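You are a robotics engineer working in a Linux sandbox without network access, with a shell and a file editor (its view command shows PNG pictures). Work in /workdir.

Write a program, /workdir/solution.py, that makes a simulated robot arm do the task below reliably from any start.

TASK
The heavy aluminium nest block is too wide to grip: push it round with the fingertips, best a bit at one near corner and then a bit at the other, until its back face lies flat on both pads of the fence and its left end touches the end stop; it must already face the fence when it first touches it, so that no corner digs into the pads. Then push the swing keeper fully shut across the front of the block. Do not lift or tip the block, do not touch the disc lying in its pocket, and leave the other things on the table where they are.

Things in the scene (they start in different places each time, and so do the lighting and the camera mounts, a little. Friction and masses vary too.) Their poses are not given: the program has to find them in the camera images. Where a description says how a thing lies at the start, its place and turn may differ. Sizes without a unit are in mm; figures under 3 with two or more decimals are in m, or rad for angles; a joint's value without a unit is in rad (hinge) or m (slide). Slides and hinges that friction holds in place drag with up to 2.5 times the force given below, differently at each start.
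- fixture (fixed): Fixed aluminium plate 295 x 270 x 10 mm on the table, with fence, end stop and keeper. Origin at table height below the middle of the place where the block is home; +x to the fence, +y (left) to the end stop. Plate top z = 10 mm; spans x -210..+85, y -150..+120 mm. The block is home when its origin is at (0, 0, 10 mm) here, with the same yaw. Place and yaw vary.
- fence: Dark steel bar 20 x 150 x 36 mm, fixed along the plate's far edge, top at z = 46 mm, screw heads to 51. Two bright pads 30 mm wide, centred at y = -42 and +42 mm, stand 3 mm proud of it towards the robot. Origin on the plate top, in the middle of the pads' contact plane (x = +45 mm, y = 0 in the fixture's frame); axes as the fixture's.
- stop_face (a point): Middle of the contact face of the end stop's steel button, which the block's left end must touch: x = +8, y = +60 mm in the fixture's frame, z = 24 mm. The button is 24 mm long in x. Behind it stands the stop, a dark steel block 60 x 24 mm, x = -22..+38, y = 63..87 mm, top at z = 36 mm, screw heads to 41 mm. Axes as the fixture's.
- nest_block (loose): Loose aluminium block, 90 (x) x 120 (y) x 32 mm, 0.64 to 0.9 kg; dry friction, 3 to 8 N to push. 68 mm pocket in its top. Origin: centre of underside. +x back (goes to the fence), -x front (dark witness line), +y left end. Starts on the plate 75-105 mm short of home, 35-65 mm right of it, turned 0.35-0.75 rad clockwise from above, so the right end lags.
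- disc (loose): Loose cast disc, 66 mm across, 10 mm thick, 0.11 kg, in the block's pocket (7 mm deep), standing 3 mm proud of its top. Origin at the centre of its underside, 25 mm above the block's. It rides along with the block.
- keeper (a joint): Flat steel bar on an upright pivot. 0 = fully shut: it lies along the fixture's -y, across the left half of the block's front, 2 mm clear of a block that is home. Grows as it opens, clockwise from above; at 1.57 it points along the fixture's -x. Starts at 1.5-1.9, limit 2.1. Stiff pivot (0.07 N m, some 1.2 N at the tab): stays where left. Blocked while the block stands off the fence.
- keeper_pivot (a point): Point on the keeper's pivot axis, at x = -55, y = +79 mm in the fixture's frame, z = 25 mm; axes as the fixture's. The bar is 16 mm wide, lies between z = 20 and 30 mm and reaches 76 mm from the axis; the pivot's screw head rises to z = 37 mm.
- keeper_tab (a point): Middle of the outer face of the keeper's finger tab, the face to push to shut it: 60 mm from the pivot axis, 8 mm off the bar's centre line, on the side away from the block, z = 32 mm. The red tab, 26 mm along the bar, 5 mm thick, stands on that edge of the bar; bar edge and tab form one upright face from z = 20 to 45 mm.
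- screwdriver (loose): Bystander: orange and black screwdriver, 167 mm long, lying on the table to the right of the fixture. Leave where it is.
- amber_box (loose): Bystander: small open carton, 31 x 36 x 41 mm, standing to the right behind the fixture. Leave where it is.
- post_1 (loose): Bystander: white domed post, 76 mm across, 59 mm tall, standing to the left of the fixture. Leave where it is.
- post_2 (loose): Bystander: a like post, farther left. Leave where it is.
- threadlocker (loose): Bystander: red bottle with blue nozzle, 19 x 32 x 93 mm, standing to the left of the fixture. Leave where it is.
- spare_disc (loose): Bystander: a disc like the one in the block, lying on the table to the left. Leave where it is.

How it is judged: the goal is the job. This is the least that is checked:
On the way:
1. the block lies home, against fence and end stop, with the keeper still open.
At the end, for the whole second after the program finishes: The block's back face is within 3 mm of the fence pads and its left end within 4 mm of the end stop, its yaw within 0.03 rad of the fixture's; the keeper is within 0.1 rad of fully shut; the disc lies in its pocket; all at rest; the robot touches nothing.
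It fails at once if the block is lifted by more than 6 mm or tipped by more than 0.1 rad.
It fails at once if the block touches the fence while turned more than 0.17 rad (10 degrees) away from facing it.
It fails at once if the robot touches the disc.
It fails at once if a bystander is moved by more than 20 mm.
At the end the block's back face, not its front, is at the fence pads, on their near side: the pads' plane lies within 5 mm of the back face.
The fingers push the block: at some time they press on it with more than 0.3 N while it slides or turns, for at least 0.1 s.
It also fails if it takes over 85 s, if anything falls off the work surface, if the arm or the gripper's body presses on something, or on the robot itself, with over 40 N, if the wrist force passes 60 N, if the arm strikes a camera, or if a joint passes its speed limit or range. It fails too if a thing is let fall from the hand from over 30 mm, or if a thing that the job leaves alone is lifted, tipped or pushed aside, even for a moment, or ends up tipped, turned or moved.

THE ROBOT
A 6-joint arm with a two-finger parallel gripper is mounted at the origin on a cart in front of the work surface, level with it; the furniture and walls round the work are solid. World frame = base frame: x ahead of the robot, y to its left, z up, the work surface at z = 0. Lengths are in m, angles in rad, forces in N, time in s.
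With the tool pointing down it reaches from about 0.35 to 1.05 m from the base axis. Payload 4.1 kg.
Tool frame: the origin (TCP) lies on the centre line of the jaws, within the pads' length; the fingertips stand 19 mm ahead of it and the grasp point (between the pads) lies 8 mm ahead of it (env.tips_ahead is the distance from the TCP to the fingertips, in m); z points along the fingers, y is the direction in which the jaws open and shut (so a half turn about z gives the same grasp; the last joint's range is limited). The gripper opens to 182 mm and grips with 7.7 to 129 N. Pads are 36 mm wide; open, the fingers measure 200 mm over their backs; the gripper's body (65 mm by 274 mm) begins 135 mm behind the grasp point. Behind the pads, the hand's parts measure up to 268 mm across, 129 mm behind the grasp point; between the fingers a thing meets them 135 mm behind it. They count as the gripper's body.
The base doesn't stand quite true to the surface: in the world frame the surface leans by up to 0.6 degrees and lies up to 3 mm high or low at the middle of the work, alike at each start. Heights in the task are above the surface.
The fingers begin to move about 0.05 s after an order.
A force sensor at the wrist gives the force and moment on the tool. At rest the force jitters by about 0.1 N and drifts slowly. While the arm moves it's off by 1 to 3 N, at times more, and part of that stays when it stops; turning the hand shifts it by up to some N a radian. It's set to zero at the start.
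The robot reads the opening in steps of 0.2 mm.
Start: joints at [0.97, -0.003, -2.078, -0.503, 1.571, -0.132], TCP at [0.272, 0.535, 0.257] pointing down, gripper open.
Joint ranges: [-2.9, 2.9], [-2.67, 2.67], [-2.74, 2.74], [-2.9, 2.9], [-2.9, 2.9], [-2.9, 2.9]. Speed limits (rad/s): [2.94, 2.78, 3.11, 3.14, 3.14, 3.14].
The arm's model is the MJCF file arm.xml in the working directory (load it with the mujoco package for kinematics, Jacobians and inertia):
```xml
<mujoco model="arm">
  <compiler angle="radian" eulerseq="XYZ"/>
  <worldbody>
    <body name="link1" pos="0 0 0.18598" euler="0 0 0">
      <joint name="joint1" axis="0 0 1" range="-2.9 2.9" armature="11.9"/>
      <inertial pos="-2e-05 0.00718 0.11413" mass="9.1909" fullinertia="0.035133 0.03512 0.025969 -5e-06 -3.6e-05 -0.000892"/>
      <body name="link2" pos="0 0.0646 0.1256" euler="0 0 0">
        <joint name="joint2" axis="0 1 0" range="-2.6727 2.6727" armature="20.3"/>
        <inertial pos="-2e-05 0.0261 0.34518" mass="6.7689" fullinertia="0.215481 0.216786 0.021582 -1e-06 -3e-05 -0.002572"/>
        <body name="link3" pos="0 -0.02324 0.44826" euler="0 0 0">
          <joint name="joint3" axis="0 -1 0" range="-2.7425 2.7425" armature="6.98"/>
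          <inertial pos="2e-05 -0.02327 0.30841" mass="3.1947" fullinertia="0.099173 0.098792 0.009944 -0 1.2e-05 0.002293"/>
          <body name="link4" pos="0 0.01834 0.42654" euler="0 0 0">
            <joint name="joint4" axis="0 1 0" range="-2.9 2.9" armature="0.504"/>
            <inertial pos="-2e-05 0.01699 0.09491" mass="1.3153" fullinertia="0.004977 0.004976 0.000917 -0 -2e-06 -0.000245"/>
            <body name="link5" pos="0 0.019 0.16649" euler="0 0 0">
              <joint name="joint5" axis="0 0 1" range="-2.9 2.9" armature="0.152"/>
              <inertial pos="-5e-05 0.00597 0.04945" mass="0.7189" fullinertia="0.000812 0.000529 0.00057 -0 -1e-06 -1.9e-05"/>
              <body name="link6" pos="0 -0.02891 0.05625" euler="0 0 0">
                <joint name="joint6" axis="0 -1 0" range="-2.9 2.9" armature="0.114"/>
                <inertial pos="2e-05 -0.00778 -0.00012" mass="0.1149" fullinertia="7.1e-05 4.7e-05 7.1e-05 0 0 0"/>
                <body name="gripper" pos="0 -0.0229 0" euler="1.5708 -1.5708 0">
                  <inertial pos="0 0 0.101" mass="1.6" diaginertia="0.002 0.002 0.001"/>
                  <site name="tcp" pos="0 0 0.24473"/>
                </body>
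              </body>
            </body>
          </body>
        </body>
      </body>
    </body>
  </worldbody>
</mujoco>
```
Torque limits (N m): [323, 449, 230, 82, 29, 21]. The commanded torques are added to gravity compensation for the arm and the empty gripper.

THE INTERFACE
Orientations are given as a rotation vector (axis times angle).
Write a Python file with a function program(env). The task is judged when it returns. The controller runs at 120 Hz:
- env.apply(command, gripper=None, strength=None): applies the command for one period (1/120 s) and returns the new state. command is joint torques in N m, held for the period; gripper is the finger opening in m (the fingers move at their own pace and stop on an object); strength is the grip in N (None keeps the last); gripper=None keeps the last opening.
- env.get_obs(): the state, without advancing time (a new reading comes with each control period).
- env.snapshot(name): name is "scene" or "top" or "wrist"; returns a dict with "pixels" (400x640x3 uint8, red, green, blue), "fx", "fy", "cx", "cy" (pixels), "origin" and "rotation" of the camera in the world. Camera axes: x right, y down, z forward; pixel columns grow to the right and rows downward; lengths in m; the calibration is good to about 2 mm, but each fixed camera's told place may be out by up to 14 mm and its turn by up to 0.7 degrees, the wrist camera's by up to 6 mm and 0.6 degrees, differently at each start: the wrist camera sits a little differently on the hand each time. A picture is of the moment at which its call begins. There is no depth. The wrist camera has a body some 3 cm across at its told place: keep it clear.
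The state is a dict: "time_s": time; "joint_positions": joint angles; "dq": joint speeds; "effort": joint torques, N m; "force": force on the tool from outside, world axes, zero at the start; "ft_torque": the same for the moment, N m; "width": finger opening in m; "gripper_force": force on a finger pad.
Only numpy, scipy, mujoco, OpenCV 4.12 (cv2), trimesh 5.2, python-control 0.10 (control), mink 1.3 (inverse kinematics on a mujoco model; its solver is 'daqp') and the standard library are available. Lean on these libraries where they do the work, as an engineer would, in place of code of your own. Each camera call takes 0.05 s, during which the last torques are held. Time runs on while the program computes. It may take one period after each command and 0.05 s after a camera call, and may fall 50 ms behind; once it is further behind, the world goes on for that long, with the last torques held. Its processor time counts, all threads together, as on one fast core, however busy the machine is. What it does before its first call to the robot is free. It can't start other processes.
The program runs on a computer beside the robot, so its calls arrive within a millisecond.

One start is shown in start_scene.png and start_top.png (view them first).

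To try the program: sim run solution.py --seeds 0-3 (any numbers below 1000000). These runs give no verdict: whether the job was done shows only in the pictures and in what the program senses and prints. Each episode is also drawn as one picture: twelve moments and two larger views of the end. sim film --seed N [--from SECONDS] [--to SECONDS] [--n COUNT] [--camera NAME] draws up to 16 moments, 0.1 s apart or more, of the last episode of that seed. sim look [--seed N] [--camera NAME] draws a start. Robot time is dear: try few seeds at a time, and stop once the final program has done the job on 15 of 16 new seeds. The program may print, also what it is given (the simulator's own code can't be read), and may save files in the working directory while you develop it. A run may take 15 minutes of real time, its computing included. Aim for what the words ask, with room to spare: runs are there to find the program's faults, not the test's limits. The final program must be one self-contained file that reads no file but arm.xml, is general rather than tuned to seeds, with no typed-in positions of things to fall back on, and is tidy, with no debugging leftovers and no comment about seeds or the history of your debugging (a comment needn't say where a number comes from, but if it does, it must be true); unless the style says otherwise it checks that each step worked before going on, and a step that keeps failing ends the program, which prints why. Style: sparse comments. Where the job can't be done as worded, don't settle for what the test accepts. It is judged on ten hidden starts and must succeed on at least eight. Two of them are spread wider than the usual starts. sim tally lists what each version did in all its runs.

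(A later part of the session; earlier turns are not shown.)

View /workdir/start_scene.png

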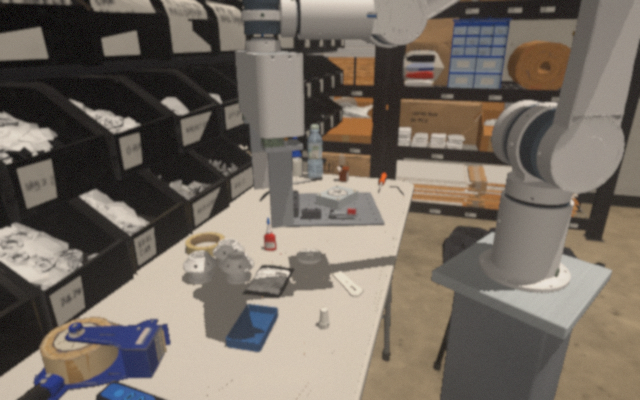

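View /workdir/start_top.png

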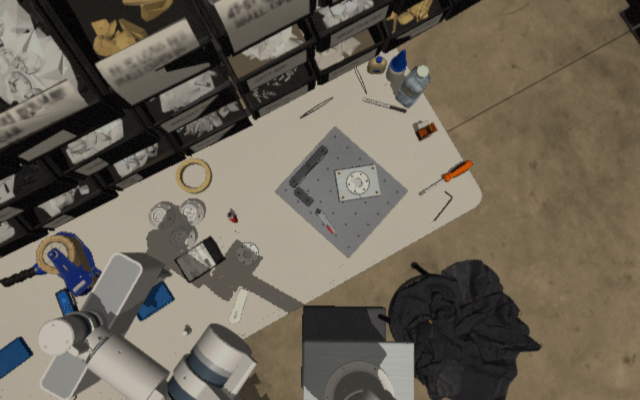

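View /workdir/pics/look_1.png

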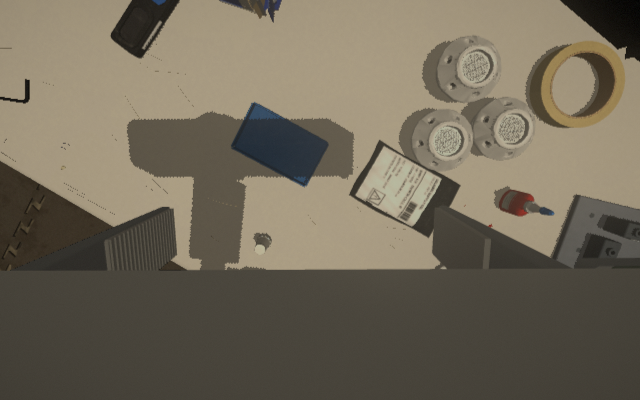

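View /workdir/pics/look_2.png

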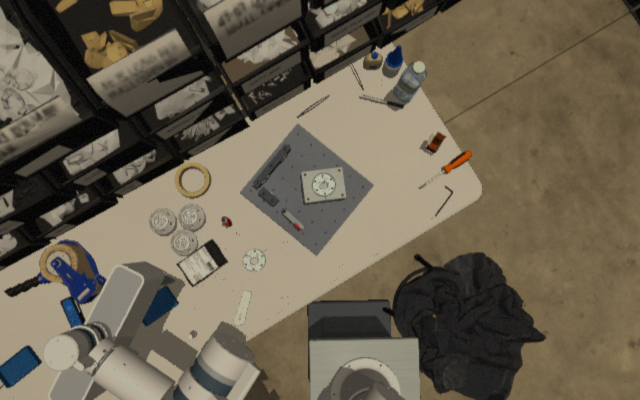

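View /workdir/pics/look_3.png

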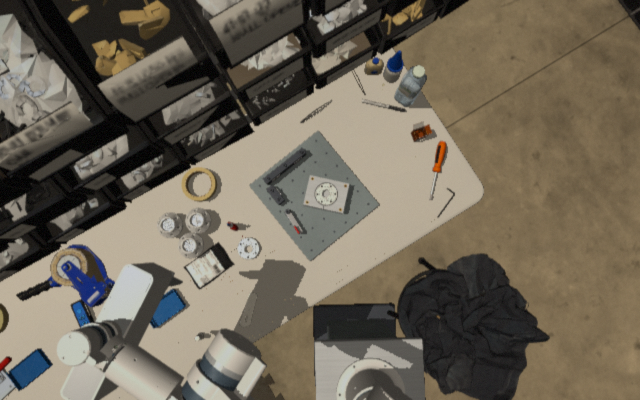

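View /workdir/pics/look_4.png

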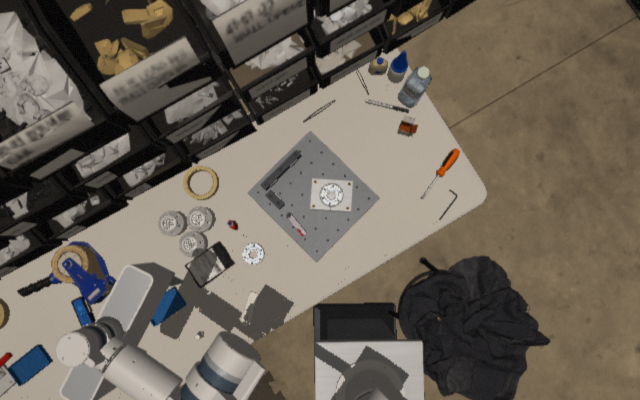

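```bash
cd /workdir; mkdir -p dev data; cat > dev/p0.py <<'E'
import numpy as np, pickle, mujoco, time
def program(env):
    np.set_printoptions(precision=4,suppress=True)
    o=env.get_obs(); print(o, env.tips_ahead, [a for a in dir(env) if a[0]!='_'])
    m=mujoco.MjModel.from_xml_path('arm.xml'); d=mujoco.MjData(m); d.qpos[:]=o['joint_positions']; mujoco.mj_forward(m,d)
    p=d.site_xpos[0]; R=d.site_xmat[0].reshape(3,3); print(p,R)
    S={}
    for n in ('top','scene','wrist'):
        s=env.snapshot(n); S[n]=s; print(n,{k:v for k,v in s.items() if k!='pixels'})
    from scipy.spatial.transform import Rotation as Ro
    r=np.array(s['rotation']); 
    if r.size==3: r=Ro.from_rotvec(r).as_matrix()
    print(R.T@(s['origin']-p), R.T@r)
    pickle.dump(S,open('data/p0_%d.pkl'%(time.time()*10%1e6),'wb'))
E
sim run dev/p0.py --seeds 0-1; ls data
```

```text
seed 0: ran (1.45 s)
  peaks (forces smoothed over 0.04 s; joint_speed as a share of its limit): {'wrist_N': 0.08, 'joint_speed': 0.0}
  printed:
    {'time_s': 0.0, 'joint_positions': array([ 0.9695, -0.003 , -2.0783, -0.5032,  1.5708, -0.1315]), 'dq': array([ 0.0005, -0.0003, -0.001 , -0.0004, -0.0008, -0.    ]), 'effort': array([  0.0894, -28.7836,  28.5272,  -6.4776,  -0.0081,   0.0134]), 'force': array([0., 0., 0.]), 'ft_torque': array([-0.    , -0.0004,  0.0003]), 'gripper_force': 0.0, 'width': 0.18212} 0.019 ['MotionError', 'apply', 'get_obs', 'snapshot', 'tips_ahead']
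    [0.2713 0.5346 0.2568] [[ 0.4527  0.8917 -0.0008]
     [ 0.8917 -0.4527 -0.0012]
     [-0.0014 -0.0002 -1.    ]]
    top {'fx': 456.9222553482985, 'fy': 456.9222553482985, 'cx': 321.5221379034449, 'cy': 198.82337141120115, 'origin': array([0.4479, 0.1316, 1.3656]), 'rotation': array([-2.1594,  2.1667, -0.1106])}
    scene {'fx': 417.2295331152128, 'fy': 417.2295331152128, 'cx': 318.355546600932, 'cy': 200.0522541732197, 'origin': array([-0.2996,  0.9469,  0.4963]), 'rotation': array([-0.829,  2.107, -1.437])}
    wrist {'fx': 354.40689120158373, 'fy': 354.40689120158373, 'cx': 319.3494182255145, 'cy': 198.22507016558785, 'origin': array([0.3077, 0.5887, 0.4815]), 'rotation': array([ 2.8811, -0.687 , -0.0616])}
    [ 0.0643  0.0079 -0.2248] [[ 0.0017 -0.9834 -0.1814]
     [ 1.      0.0014  0.0017]
     [-0.0014 -0.1814  0.9834]]
seed 1: ran (1.45 s)
  peaks (forces smoothed over 0.04 s; joint_speed as a share of its limit): {'wrist_N': 0.08, 'joint_speed': 0.0}
  printed:
    {'time_s': 0.0, 'joint_positions': array([ 0.9695, -0.0029, -2.0784, -0.5032,  1.5708, -0.1315]), 'dq': array([-0.0002,  0.0002, -0.0009, -0.0001,  0.0011,  0.0008]), 'effort': array([  0.0967, -28.8276,  28.5438,  -6.4727,   0.029 ,   0.0312]), 'force': array([0., 0., 0.]), 'ft_torque': array([0.0049, 0.0033, 0.0018]), 'gripper_force': 0.0, 'width': 0.18212} 0.019 ['MotionError', 'apply', 'get_obs', 'snapshot', 'tips_ahead']
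    [0.2713 0.5346 0.2568] [[ 0.4527  0.8917 -0.0008]
     [ 0.8917 -0.4527 -0.0012]
     [-0.0014 -0.0002 -1.    ]]
    top {'fx': 456.9222553482985, 'fy': 456.9222553482985, 'cx': 321.5221379034449, 'cy': 198.82337141120115, 'origin': array([0.4379, 0.124 , 1.3547]), 'rotation': array([-2.1541,  2.1961, -0.0843])}
    scene {'fx': 417.2295331152128, 'fy': 417.2295331152128, 'cx': 318.355546600932, 'cy': 200.0522541732197, 'origin': array([-0.28  ,  0.9676,  0.4915]), 'rotation': array([-0.8785,  2.081 , -1.4339])}
    wrist {'fx': 354.40689120158373, 'fy': 354.40689120158373, 'cx': 319.3494182255145, 'cy': 198.22507016558785, 'origin': array([0.3077, 0.5887, 0.4815]), 'rotation': array([ 2.8811, -0.687 , -0.0616])}
    [ 0.0643  0.0079 -0.2248] [[ 0.0017 -0.9834 -0.1814]
     [ 1.      0.0014  0.0017]
     [-0.0014 -0.1814  0.9834]]
2 run
p0_172999.pkl
p0_173012.pkl
```

```bash
cd /workdir; for s in 4 5 6 7 8 9 10 11; do sim look --seed $s --camera top; done; cat > dev/rect.py <<'E'
import numpy as np, pickle, cv2, glob
from scipy.spatial.transform import Rotation as Ro
S=pickle.load(open(sorted(glob.glob('data/p0*'))[0],'rb'))['top']
R=Ro.from_rotvec(S['rotation']).as_matrix();K=np.array([[S['fx'],0,S['cx']],[0,S['fy'],S['cy']],[0,0,1]])
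out=[]
for f in ['start_top.png']+['pics/look_%d.png'%i for i in range(2,13)]:
    im=cv2.imread(f)
    A=np.array([[0,-.002,.95],[-.002,0,.6],[0,0,0.01]])-np.outer(S['origin'],[0,0,1])
    out.append(cv2.warpPerspective(im,K@R.T@A,(450,380),flags=cv2.INTER_CUBIC|cv2.WARP_INVERSE_MAP))
cv2.imwrite('dev/o.png',np.vstack([np.hstack(out[i:i+4]) for i in (0,4,8)]))
E
python dev/rect.py
```

View /workdir/dev/o.png

```text
picture: /workdir/pics/look_5.png
picture: /workdir/pics/look_6.png
picture: /workdir/pics/look_7.png
picture: /workdir/pics/look_8.png
picture: /workdir/pics/look_9.png
picture: /workdir/pics/look_10.png
picture: /workdir/pics/look_11.png
picture: /workdir/pics/look_12.png
```

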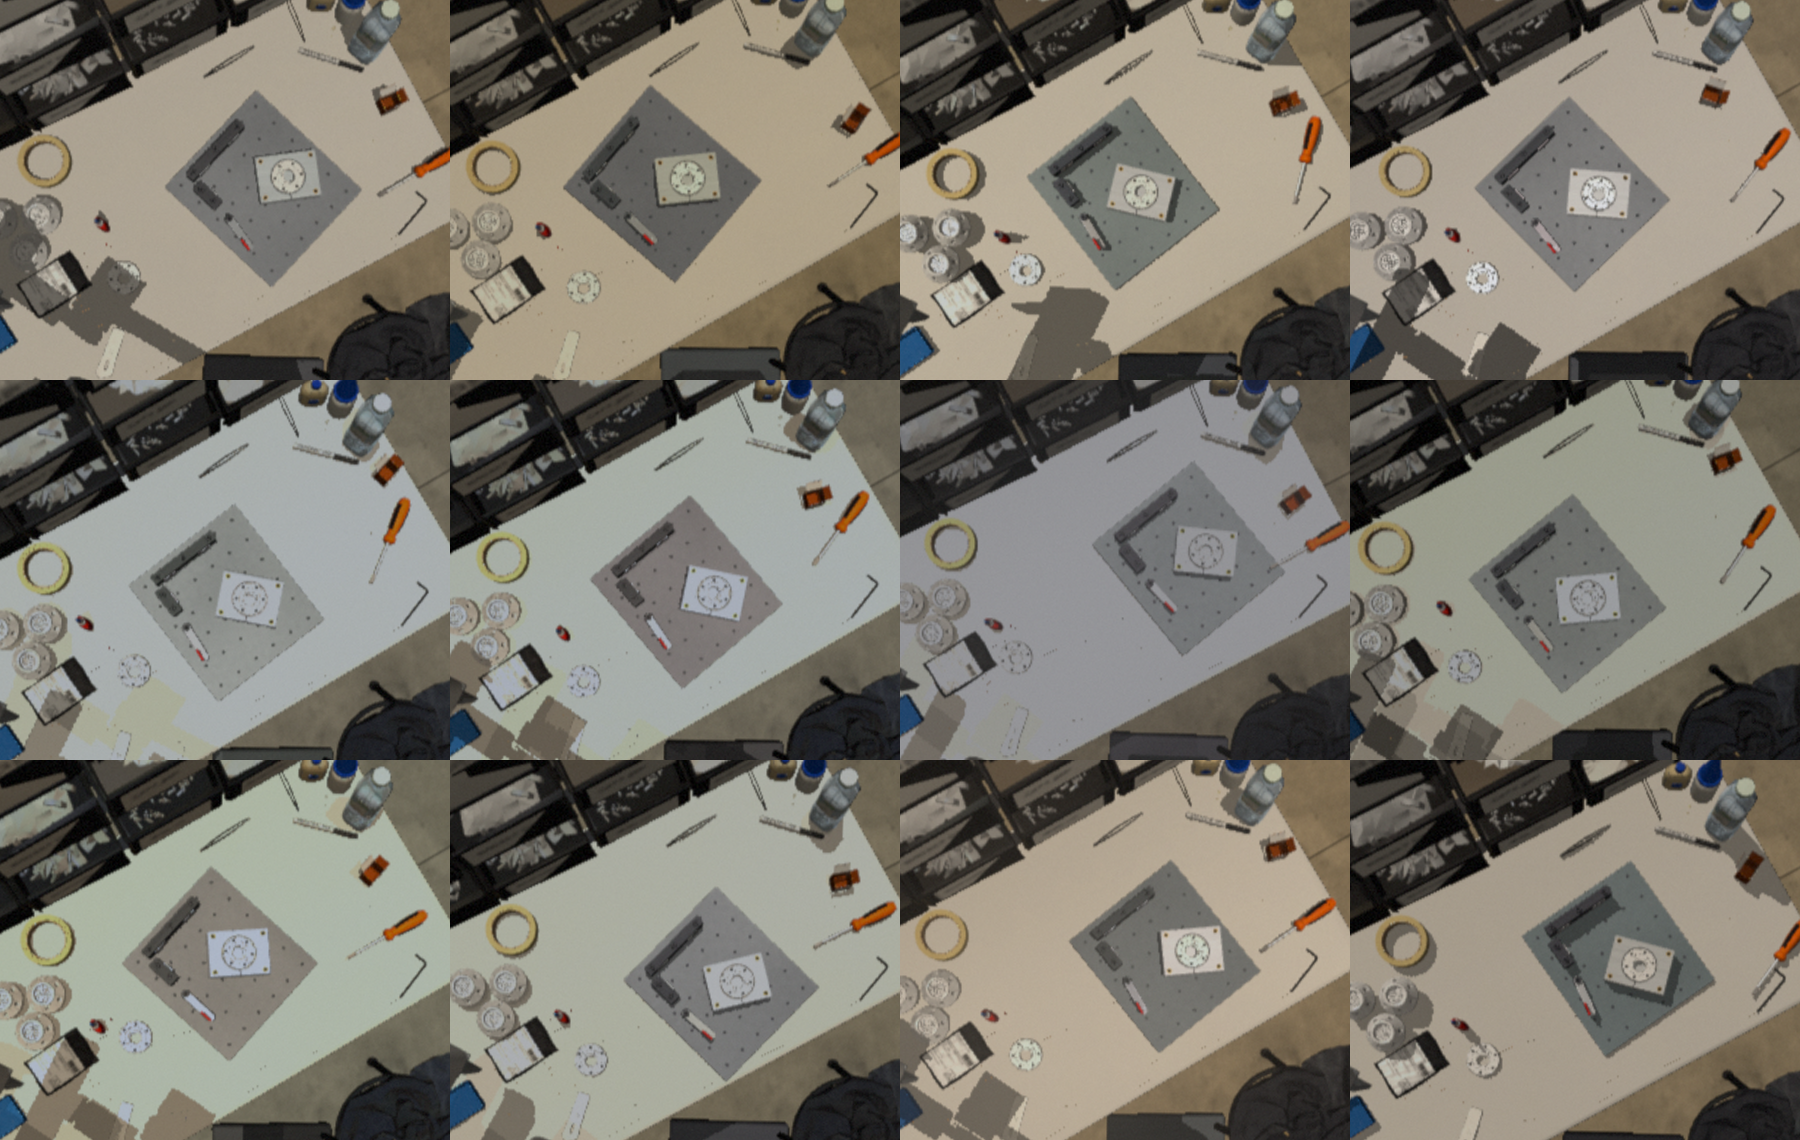

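```bash
cd /workdir; cat > dev/base.py <<'E'
import cv2
import mujoco
import numpy as np
from scipy.optimize import least_squares
from scipy.spatial.transform import Rotation

cv2.setNumThreads(1)
DT = 1 / 120
MM = 1e-3


class Failure(Exception):
    pass


def rot2(a):
    return np.array([[np.cos(a), -np.sin(a)], [np.sin(a), np.cos(a)]])


def rot_z(a):
    return Rotation.from_rotvec([0, 0, a]).as_matrix()


def wrap(a):
    return (a + np.pi) % (2 * np.pi) - np.pi


def smooth(s):
    return s ** 3 * (10 - 15 * s + 6 * s * s)


def rectangle(x0, x1, y0, y1, z):
    c = np.array([[x0, y0, z], [x1, y0, z], [x1, y1, z], [x0, y1, z]]) * MM
    return [(c[i], c[(i + 1) % 4]) for i in range(4)]


class Arm:
    """Joint-space tracking of tool poses (x, y, z, yaw), the tool pointing down."""

    KP, KD, KI = 900.0, 55.0, 4000.0
    TORQUE = 0.8 * np.array([323, 449, 230, 82, 29, 21])

    def __init__(self, env):
        self.env = env
        self.model = mujoco.MjModel.from_xml_path("arm.xml")
        self.model.opt.gravity[:] = 0
        self.data = mujoco.MjData(self.model)
        self.obs = env.get_obs()
        self.q = np.array(self.obs["joint_positions"])
        self.dq = np.zeros(6)
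        self.integral = np.zeros(6)
        self.opening = None
        self.log = []
        p, R = self.fk(self.q)
        self.pose = np.array([*p, np.arctan2(R[1, 0], R[0, 0])])

    def fk(self, q):
        self.data.qpos[:] = q
        mujoco.mj_kinematics(self.model, self.data)
        return self.data.site_xpos[0].copy(), self.data.site_xmat[0].reshape(3, 3).copy()

    def tool(self):
        return self.fk(self.obs["joint_positions"])

    def ik(self, pose, q, iterations=2):
        goal = rot_z(pose[3]) @ np.diag([1.0, -1.0, -1.0])
        J = np.zeros((6, 6))
        for _ in range(iterations):
            p, R = self.fk(q)
            mujoco.mj_comPos(self.model, self.data)
            mujoco.mj_jacSite(self.model, self.data, J[:3], J[3:], 0)
            error = np.r_[pose[:3] - p, Rotation.from_matrix(goal @ R.T).as_rotvec()]
            q = q + np.linalg.solve(J, error)
        return q

    def step(self, pose=None):
        if pose is not None:
            self.pose = np.array(pose, float)
        q_ref = self.ik(self.pose, self.q)
        dq_ref = (q_ref - self.q) / DT
        ddq_ref = np.clip((dq_ref - self.dq) / DT, -12, 12)
        q, dq = self.obs["joint_positions"], self.obs["dq"]
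        error = self.q - q
        self.integral = np.clip(self.integral + self.KI * error * DT, -15, 15)
        self.data.qpos[:], self.data.qvel[:] = q, dq
        mujoco.mj_forward(self.model, self.data)
        self.data.qacc[:] = ddq_ref + self.KP * error + self.KD * ((dq_ref + self.dq) / 2 - dq) + self.integral
        torque = np.zeros(6)
        mujoco.mj_mulM(self.model, self.data, torque, self.data.qacc)
        torque += self.data.qfrc_bias
        self.q, self.dq = q_ref, dq_ref
        self.obs = self.env.apply(np.clip(torque, -self.TORQUE, self.TORQUE), gripper=self.opening)
        p, R = self.tool()
        self.log.append(np.r_[self.obs['time_s'], self.pose, p, np.arctan2(R[1,0],R[0,0]), self.obs['force'], self.obs['ft_torque'], error, torque, self.obs['dq'], self.obs['width']])

    def hold(self, seconds):
        for _ in range(round(seconds / DT)):
            self.step()

    def move(self, goal, speed=0.25, turn=1.2):
        start, goal = self.pose.copy(), np.array(goal, float)
        d = goal - start
        dist = np.linalg.norm(d[:3])
        T = max(1.5 * dist / speed, 1.5 * abs(d[3]) / turn, 2.2 * np.sqrt(dist), 0.8 * np.sqrt(abs(d[3])), 0.15)
        n = int(T / DT)
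        for i in range(1, n + 1):
            self.step(start + smooth(i / n) * d)


def intrinsics(shot):
    return np.array([[shot["fx"], 0, shot["cx"]], [0, shot["fy"], shot["cy"]], [0, 0, 1]])


PLATE = (-210, 85, -150, 120, 10)
FENCE = (48, 68, -75, 75, 46)
STOP = (-22, 38, 63, 87, 36)


def plan_view(shot, corner, size, cell, z):
    """The picture resampled on a level plane: columns along world x, rows along world y."""
    R = Rotation.from_rotvec(shot["rotation"]).as_matrix()
    plane = np.array([[cell, 0, corner[0]], [0, cell, corner[1]], [0, 0, z]]) - np.outer(shot["origin"], [0, 0, 1])
    image = np.log(shot["pixels"].astype(np.float32) + 10)
    return cv2.warpPerspective(image, intrinsics(shot) @ R.T @ plane, size,
                               flags=cv2.INTER_LINEAR | cv2.WARP_INVERSE_MAP, borderMode=cv2.BORDER_REPLICATE)


def edge_field(image, knee):
    """Doubled-angle edge direction per pixel, its length saturating with contrast."""
    gx, gy = cv2.Sobel(image, -1, 1, 0, scale=1 / 8), cv2.Sobel(image, -1, 0, 1, scale=1 / 8)
    xx, yy, xy = (gx * gx).mean(2), (gy * gy).mean(2), (gx * gy).mean(2)
    return np.dstack([xx - yy, 2 * xy]) / (xx + yy + knee ** 2)[..., None]


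def outline_template(edges, yaw, cell, radius):
    template = np.zeros((2 * radius + 1, 2 * radius + 1, 2), np.float32)
    for a, b in edges:
        a, b = rot2(yaw) @ a[:2] / cell + radius, rot2(yaw) @ b[:2] / cell + radius
        angle = 2 * np.arctan2(*(b - a)[::-1])
        cv2.line(template, np.rint(a).astype(int), np.rint(b).astype(int), (-np.cos(angle), -np.sin(angle)))
    return template / np.linalg.norm(template, axis=2).sum()


def match_outline(field, edges, yaws, cell):
    """Best (score, xy from the field's corner, yaw) of an outline."""
    radius = int(max(np.linalg.norm(p[:2]) for e in edges for p in e) / cell) + 1
    best = (-1, None, None)
    for yaw in yaws:
        scores = cv2.matchTemplate(field, outline_template(edges, yaw, cell, radius), cv2.TM_CCORR)
        _, score, _, at = cv2.minMaxLoc(scores)
        if score > best[0]:
            best = (score, (np.array(at) + radius) * cell, yaw)
    return best


def find_fixture(shot):
    cell, corner = 0.004, np.array([0.05, -0.45])
    middle = np.array([PLATE[0] + PLATE[1], PLATE[2] + PLATE[3], 0]) * MM / 2
    edges = [(a - middle, b - middle) for box in (PLATE, FENCE, STOP) for a, b in rectangle(*box)]
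    image = plan_view(shot, corner, (450, 550), cell / 2, 0.015)
    field = cv2.GaussianBlur(edge_field(image, 0.015), (0, 0), 1.5)[::2, ::2].copy()
    score, xy, yaw = match_outline(field, edges, np.arange(-np.pi / 2, np.pi * 0.75, 0.04), cell)
    return score, corner + xy - rot2(yaw) @ middle[:2], yaw
E
cat > dev/t1.py <<'E'
import sys,pickle,glob,time; sys.path.insert(0,'dev')
from base import *
S=pickle.load(open(sorted(glob.glob('data/p0*'))[0],'rb'))['top']
for f in ['start_top.png']+['pics/look_%d.png'%i for i in range(2,13)]:
    S['pixels']=cv2.imread(f)[...,::-1]; t=time.time(); print(find_fixture(S),time.time()-t)
E
python dev/t1.py
```

```text
(0.6151031851768494, array([0.60515554, 0.13021905]), np.float64(0.8292036732051056)) 0.39821290969848633
(0.6801576018333435, array([0.61088246, 0.23541998]), np.float64(0.8692036732051056)) 0.38707518577575684
(0.5857941508293152, array([0.60571432, 0.20453734]), np.float64(0.6692036732051054)) 0.3798391819000244
(0.6173257827758789, array([0.59537878, 0.2129282 ]), np.float64(0.7892036732051055)) 0.3750627040863037
(0.5304492712020874, array([0.54571432, 0.20053734]), np.float64(0.6692036732051054)) 0.3858952522277832
(0.48663362860679626, array([0.56571432, 0.18053734]), np.float64(0.6692036732051054)) 0.4065890312194824
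(0.49550551176071167, array([0.63371432, 0.07653734]), np.float64(0.6692036732051054)) 0.37902021408081055
(0.6092453598976135, array([0.56171432, 0.21653734]), np.float64(0.6692036732051054)) 0.37751150131225586
(0.55515456199646, array([0.57315554, 0.21821905]), np.float64(0.8292036732051056)) 0.37395143508911133
(0.6116161346435547, array([0.53537878, 0.1129282 ]), np.float64(0.7892036732051055)) 0.3791666030883789
(0.5219166278839111, array([0.59771432, 0.12053734]), np.float64(0.6692036732051054)) 0.37975311279296875
(0.5901101231575012, array([0.59762598, 0.11320195]), np.float64(0.5892036732051054)) 0.3735339641571045
```

```bash
cd /workdir; cat dev/base.py > dev/p1.py; cat >> dev/p1.py <<'E'

def program(env):
    import pickle,time
    arm=Arm(env); S=[]
    top=env.snapshot('top'); sc,xy,yaw=find_fixture(top); print(sc,xy,yaw)
    arm.obs=env.get_obs(); print(arm.obs['time_s'], arm.obs['joint_positions']-arm.q)
    def view(x,y,z,a):
        c=xy+rot2(yaw)@[x,y]-rot2(yaw+a)@[0.064,-0.008]
        arm.move([*c,z,yaw+a],0.4,1.5); arm.hold(0.2)
        p,R=arm.tool(); s=env.snapshot('wrist'); S.append((s,p,R,arm.obs['width'])); arm.obs=env.get_obs()
        print(arm.obs['time_s'],arm.obs['joint_positions'].round(2),(p-arm.pose[:3]).round(5),arm.obs['force'].round(2))
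    view(-.06,-.015,.2,1.4)
    arm.opening=0.07
    view(-.06,-.015,.2,0)
    arm.opening=0.0
    view(-.06,-.015,.2,-1.7)
    view(-.05,0.0,.1,-1.2)
    sc1=env.snapshot('scene')
    arm.opening=0.07
    view(-.05,-.02,.09,0)
    sc2=env.snapshot('scene')
    pickle.dump(dict(top=top,xy=xy,yaw=yaw,S=S,log=np.array(arm.log),sc=[sc1,sc2]),open('data/p1_%d_%d.pkl'%(xy[0]*1e3,xy[1]*1e3),'wb'))
E
sim run dev/p1.py --seeds 4,6,11 || sim run dev/p1.py --seeds 4-6; ls data pics
```

```text
seed 4: ran (10.08 s, 0.35 s of it while the program computed)
  peaks (forces smoothed over 0.04 s; joint_speed as a share of its limit): {'wrist_N': 4.52, 'joint_speed': 0.68}
  printed:
    0.5120084881782532 [0.58370351 0.18690877] 0.6292036732051054
    0.4 [-1.24370693e-06 -9.24660202e-07 -3.22404229e-06 -2.95024901e-06
     -7.17700592e-07 -2.12717999e-06]
    2.6917 [-0.    0.02 -2.22 -0.67  1.57 -2.03] [ 1.3e-04 -3.0e-04  1.0e-05] [0.31 0.14 0.26]
    4.3333 [ 0.06 -0.16 -2.38 -0.65  1.57 -0.57] [-5.e-05  5.e-05 -2.e-05] [ 0.35  0.32 -0.08]
    6.2833 [ 0.22 -0.01 -2.25 -0.67  1.57  1.3 ] [-1.e-05  9.e-05 -1.e-05] [ 0.09  0.3  -0.07]
    7.2333 [ 0.23  0.16 -2.41 -1.    1.57  0.8 ] [0.0003  0.0001  0.00013] [ 0.41  0.39 -0.01]
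    8.7333 [ 0.06  0.15 -2.46 -1.04  1.57 -0.57] [ 4.0e-05 -1.5e-04  1.2e-04] [ 0.22  0.39 -0.24]
seed 6: ran (10.65 s, 0.34 s of it while the program computed)
  peaks (forces smoothed over 0.04 s; joint_speed as a share of its limit): {'wrist_N': 4.48, 'joint_speed': 0.67}
  printed:
    0.5599597096443176 [0.65354863 0.05954946] 0.7492036732051055
    0.3917 [ 2.01776834e-06  4.29674796e-06 -4.32373819e-06  2.29037325e-06
      6.71872758e-06 -3.76151121e-06]
    3.2583 [-0.2   0.18 -2.03 -0.64  1.57 -2.35] [ 0.00046 -0.00027  0.0003 ] [-0.2  -0.02 -0.02]
    4.9 [-0.19  0.01 -2.23 -0.67  1.57 -0.94] [-9.e-05  1.e-05 -5.e-05] [-0.2  -0.14  0.13]
    6.85 [-0.02  0.06 -2.17 -0.66  1.57  0.93] [8.1e-04 8.0e-05 5.5e-04] [-0.14 -0.25 -0.03]
    7.8 [-0.03  0.22 -2.32 -0.97  1.57  0.42] [1.7e-04 6.0e-05 2.0e-05] [ 0.02 -0.42  0.27]
    9.3 [-0.18  0.27 -2.3  -0.99  1.57 -0.94] [ 1.0e-05 -1.6e-04  0.0e+00] [-0.15  0.21 -0.08]
seed 11: ran (10.42 s, 0.35 s of it while the program computed)
  peaks (forces smoothed over 0.04 s; joint_speed as a share of its limit): {'wrist_N': 4.51, 'joint_speed': 0.68}
  printed:
    0.6026588082313538 [0.62971432 0.11253734] 0.6692036732051054
    0.4 [-3.08536137e-06  1.47449182e-06 -1.31437523e-06  6.14908981e-06
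     -5.17436530e-06 -3.50235029e-06]
    3.025 [-0.12  0.11 -2.12 -0.66  1.57 -2.19] [ 8.0e-05 -2.3e-04  1.0e-05] [ 0.06 -0.2   0.09]
    4.6667 [-0.09 -0.06 -2.29 -0.67  1.57 -0.76] [ 5.6e-04 -2.0e-05  4.2e-04] [ 0.04 -0.28 -0.02]
    6.6167 [ 0.08  0.03 -2.2  -0.67  1.57  1.11] [0.00021 0.00011 0.00015] [-0.28  0.09  0.11]
    7.5667 [ 0.08  0.2  -2.36 -0.98  1.57  0.61] [2.0e-04 1.7e-04 7.0e-05] [ 0.01 -0.01  0.32]
    9.0667 [-0.09  0.22 -2.37 -1.02  1.57 -0.76] [-2.0e-05 -1.6e-04 -2.0e-05] [-0.35 -0.16  0.07]
seed 4 drawn, picture: /workdir/pics/film_5_4.png
seed 6 drawn, picture: /workdir/pics/film_5_6.png
seed 11 drawn, picture: /workdir/pics/film_5_11.png
3 run
data:
p0_172999.pkl
p0_173012.pkl
p1_583_186.pkl
p1_629_112.pkl
p1_653_59.pkl

pics:
film_5_11.png
film_5_4.png
film_5_6.png
look_1.png
look_10.png
look_11.png
look_12.png
look_2.png
look_3.png
look_4.png
look_5.png
look_6.png
look_7.png
look_8.png
look_9.png
```

```bash
cd /workdir; cat > dev/v.py <<'E'
import pickle,glob,cv2,numpy as np
D=[pickle.load(open(f,'rb')) for f in sorted(glob.glob('data/p1*'))]
cv2.imwrite('dev/o.png',np.vstack([np.hstack([d['S'][i][0]['pixels'][:290,:,::-1] for d in D]) for i in range(5)]))
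cv2.imwrite('dev/o2.png',np.hstack([cv2.resize(D[0]['S'][4][0]['pixels'][:290,120:520,::-1],None,fx=3,fy=3,interpolation=cv2.INTER_CUBIC)]+[cv2.resize(D[0]['sc'][0]['pixels'][:290,250:450,::-1],None,fx=3,fy=3,interpolation=cv2.INTER_CUBIC)]))
E
python dev/v.py
```

View /workdir/dev/o.png

View /workdir/dev/o2.png

View /workdir/pics/film_5_4.png

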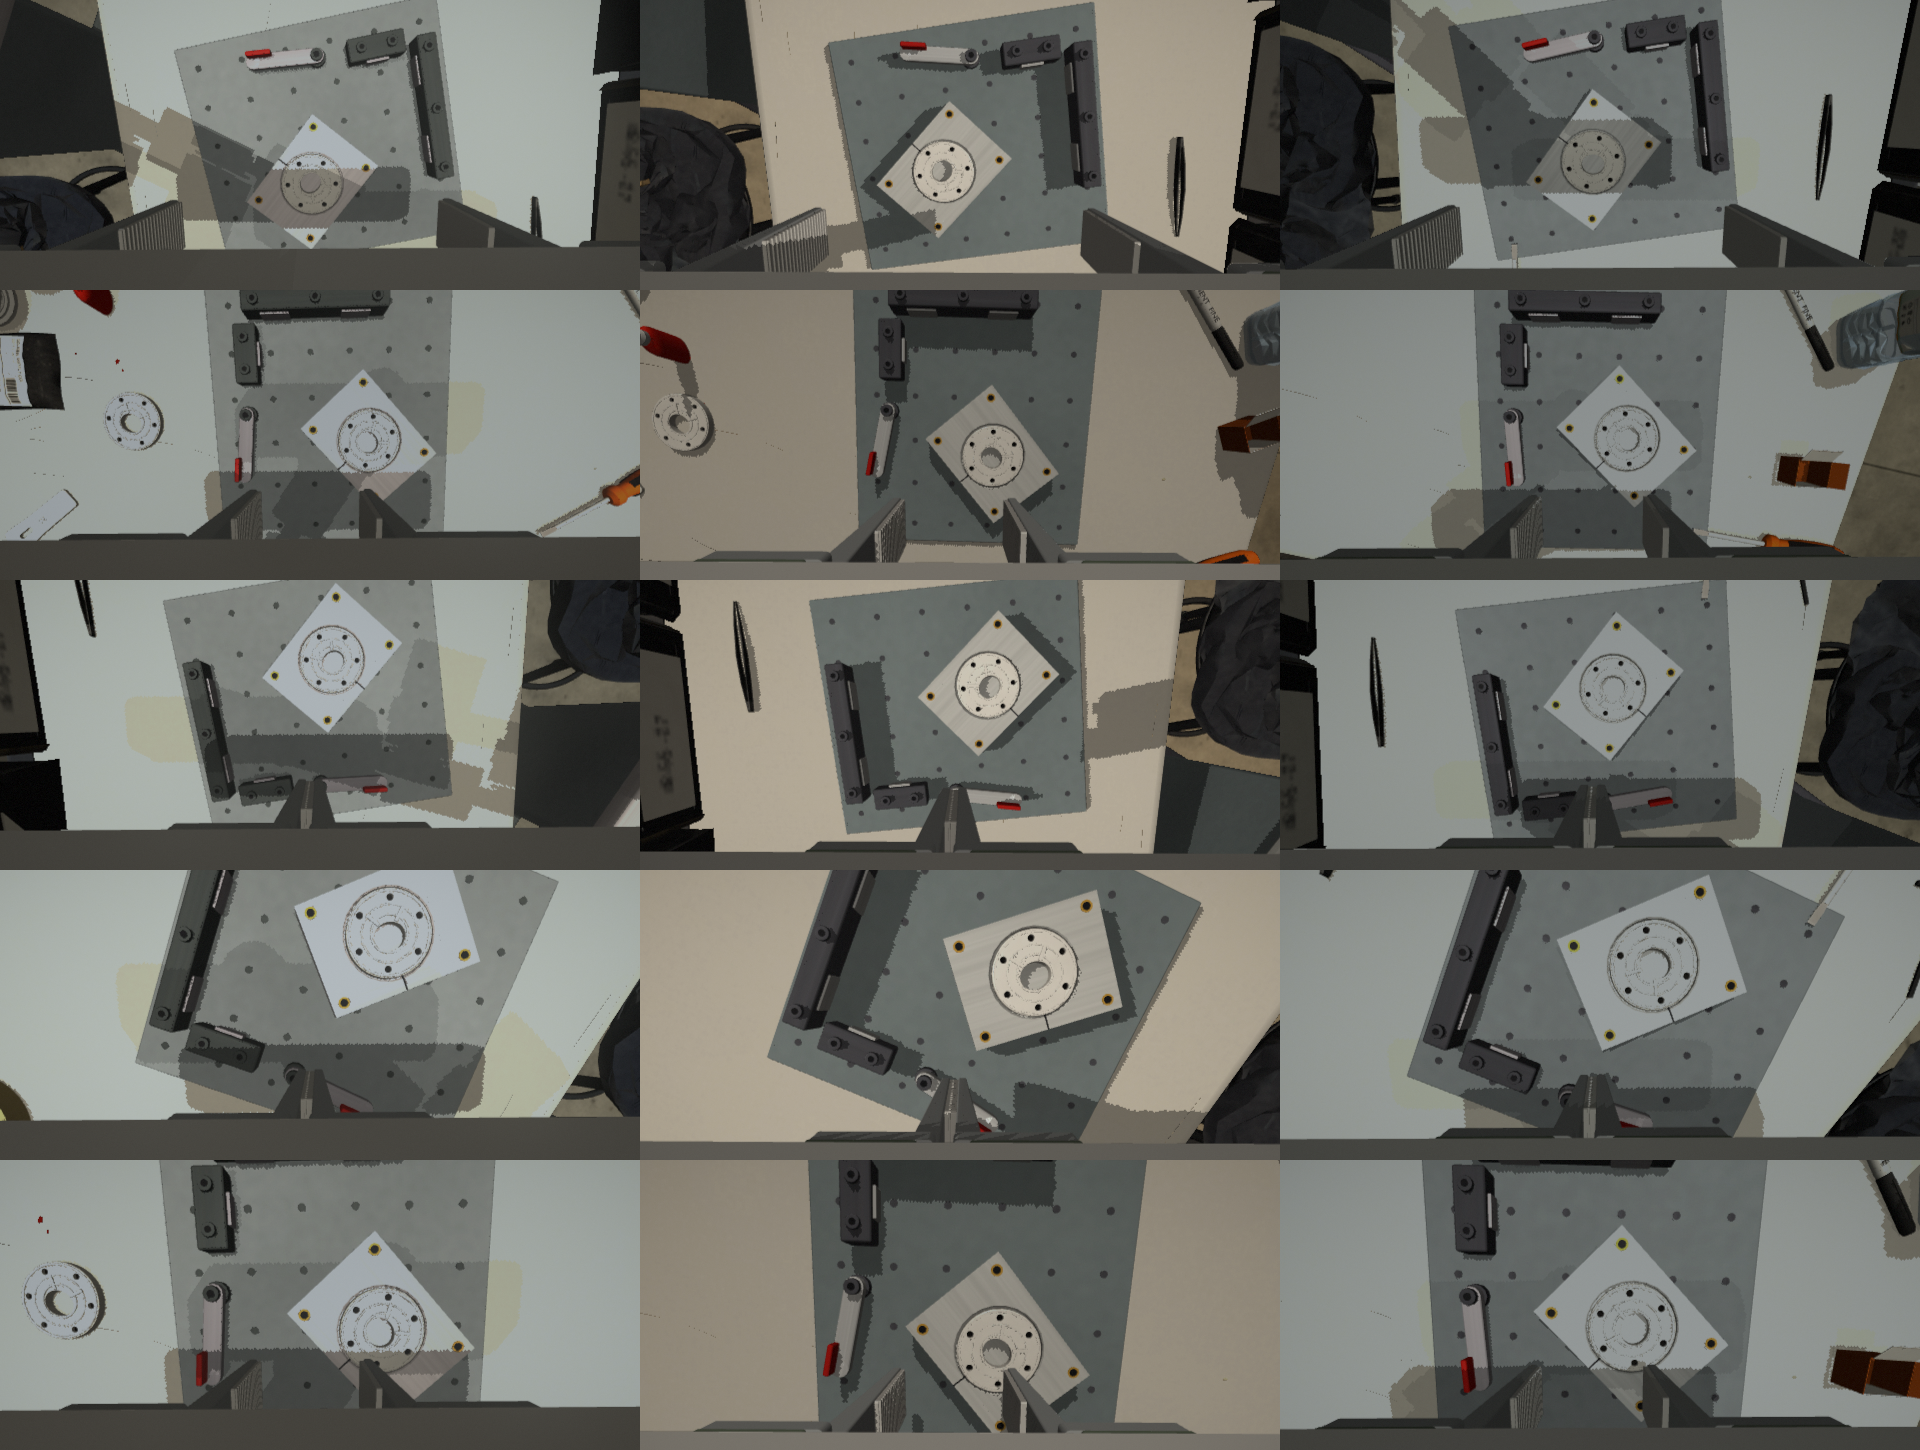

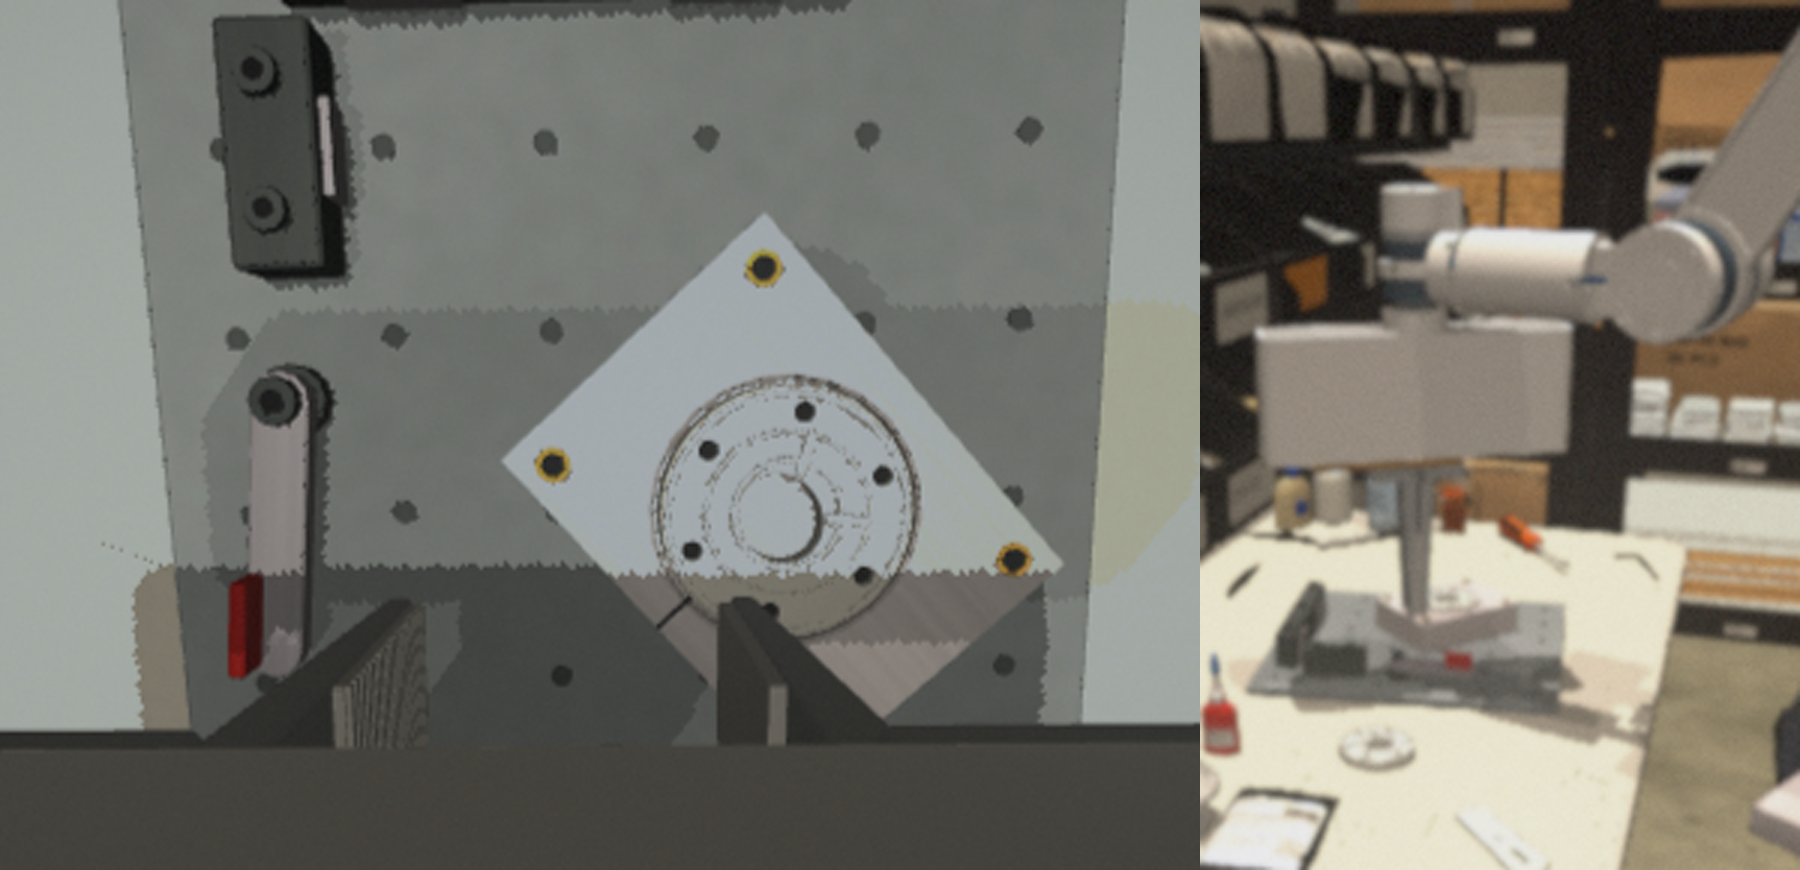

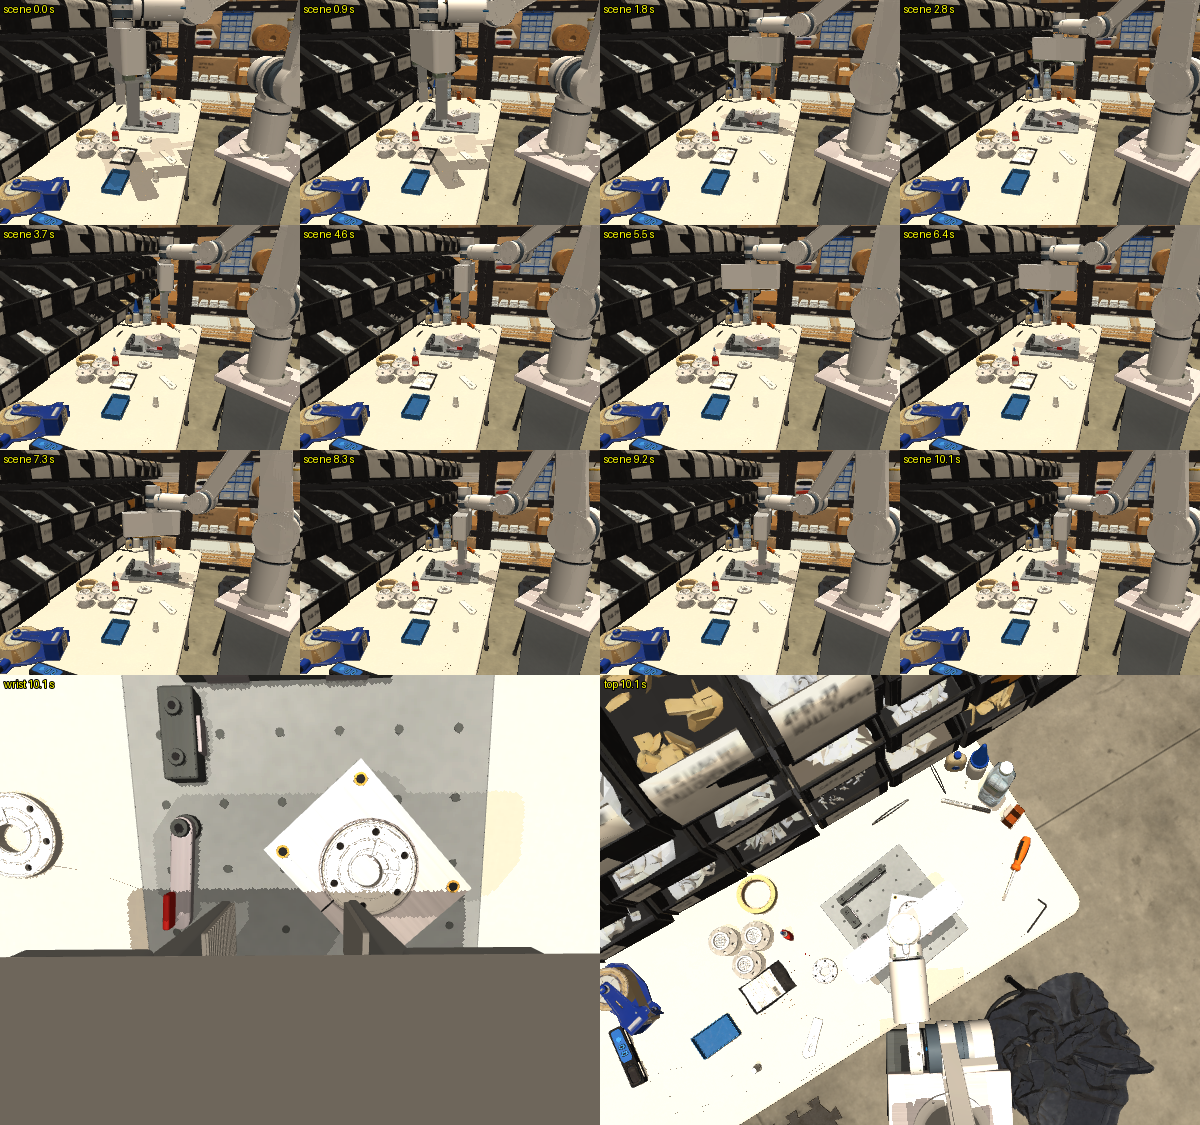

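```bash
cd /workdir; python -c "import matplotlib; print(matplotlib.__version__)"; cat > dev/plot.py <<'E'
import numpy as np, cv2
def plot(t, series, path, W=1700, H=230):
    rows=[]
    for name,Y in series:
        Y=np.asarray(Y).reshape(len(t),-1); im=np.full((H,W,3),255,np.uint8); lo,hi=Y.min(),Y.max()+1e-9
        X=lambda t_:((t_-t[0])/(t[-1]-t[0])*(W-1)); f=lambda y:(H-8-(y-lo)/(hi-lo)*(H-16))
        for s in range(int(t[0])+1,int(t[-1])+1):
            cv2.line(im,(int(X(s)),0),(int(X(s)),H),(230,230,230)); cv2.putText(im,str(s),(int(X(s)),H-2),0,.35,(0,0,0))
        cv2.line(im,(0,int(f(0))),(W,int(f(0))),(180,180,180))
        for k in range(Y.shape[1]):
            cv2.polylines(im,[np.c_[X(t),f(Y[:,k])].astype(np.int32)],False,[(0,0,255),(0,160,0),(255,0,0),(0,160,200),(200,0,200),(0,0,0)][k])
        cv2.putText(im,'%s [%.3g, %.3g]'%(name,lo,hi),(5,15),0,.5,(0,0,0)); im[-1]=0; rows.append(im)
    cv2.imwrite(path,np.vstack(rows))
E
cat > dev/t2.py <<'E'
import sys,pickle,glob; sys.path.insert(0,'dev')
from plot import *
L=pickle.load(open(sorted(glob.glob('data/p1*'))[0],'rb'))['log']
plot(L[:,0],[('err mm',(L[:,5:8]-L[:,1:4])*1e3),('F',L[:,9:12]),('qerr',L[:,15:21]),('tau123',L[:,21:24]),('tau456',L[:,24:27]),('dq',L[:,27:33]),('w',L[:,33])],'dev/o.png',H=180)
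E
python dev/t2.py
```

View /workdir/dev/o.png

```text
3.11.2
```

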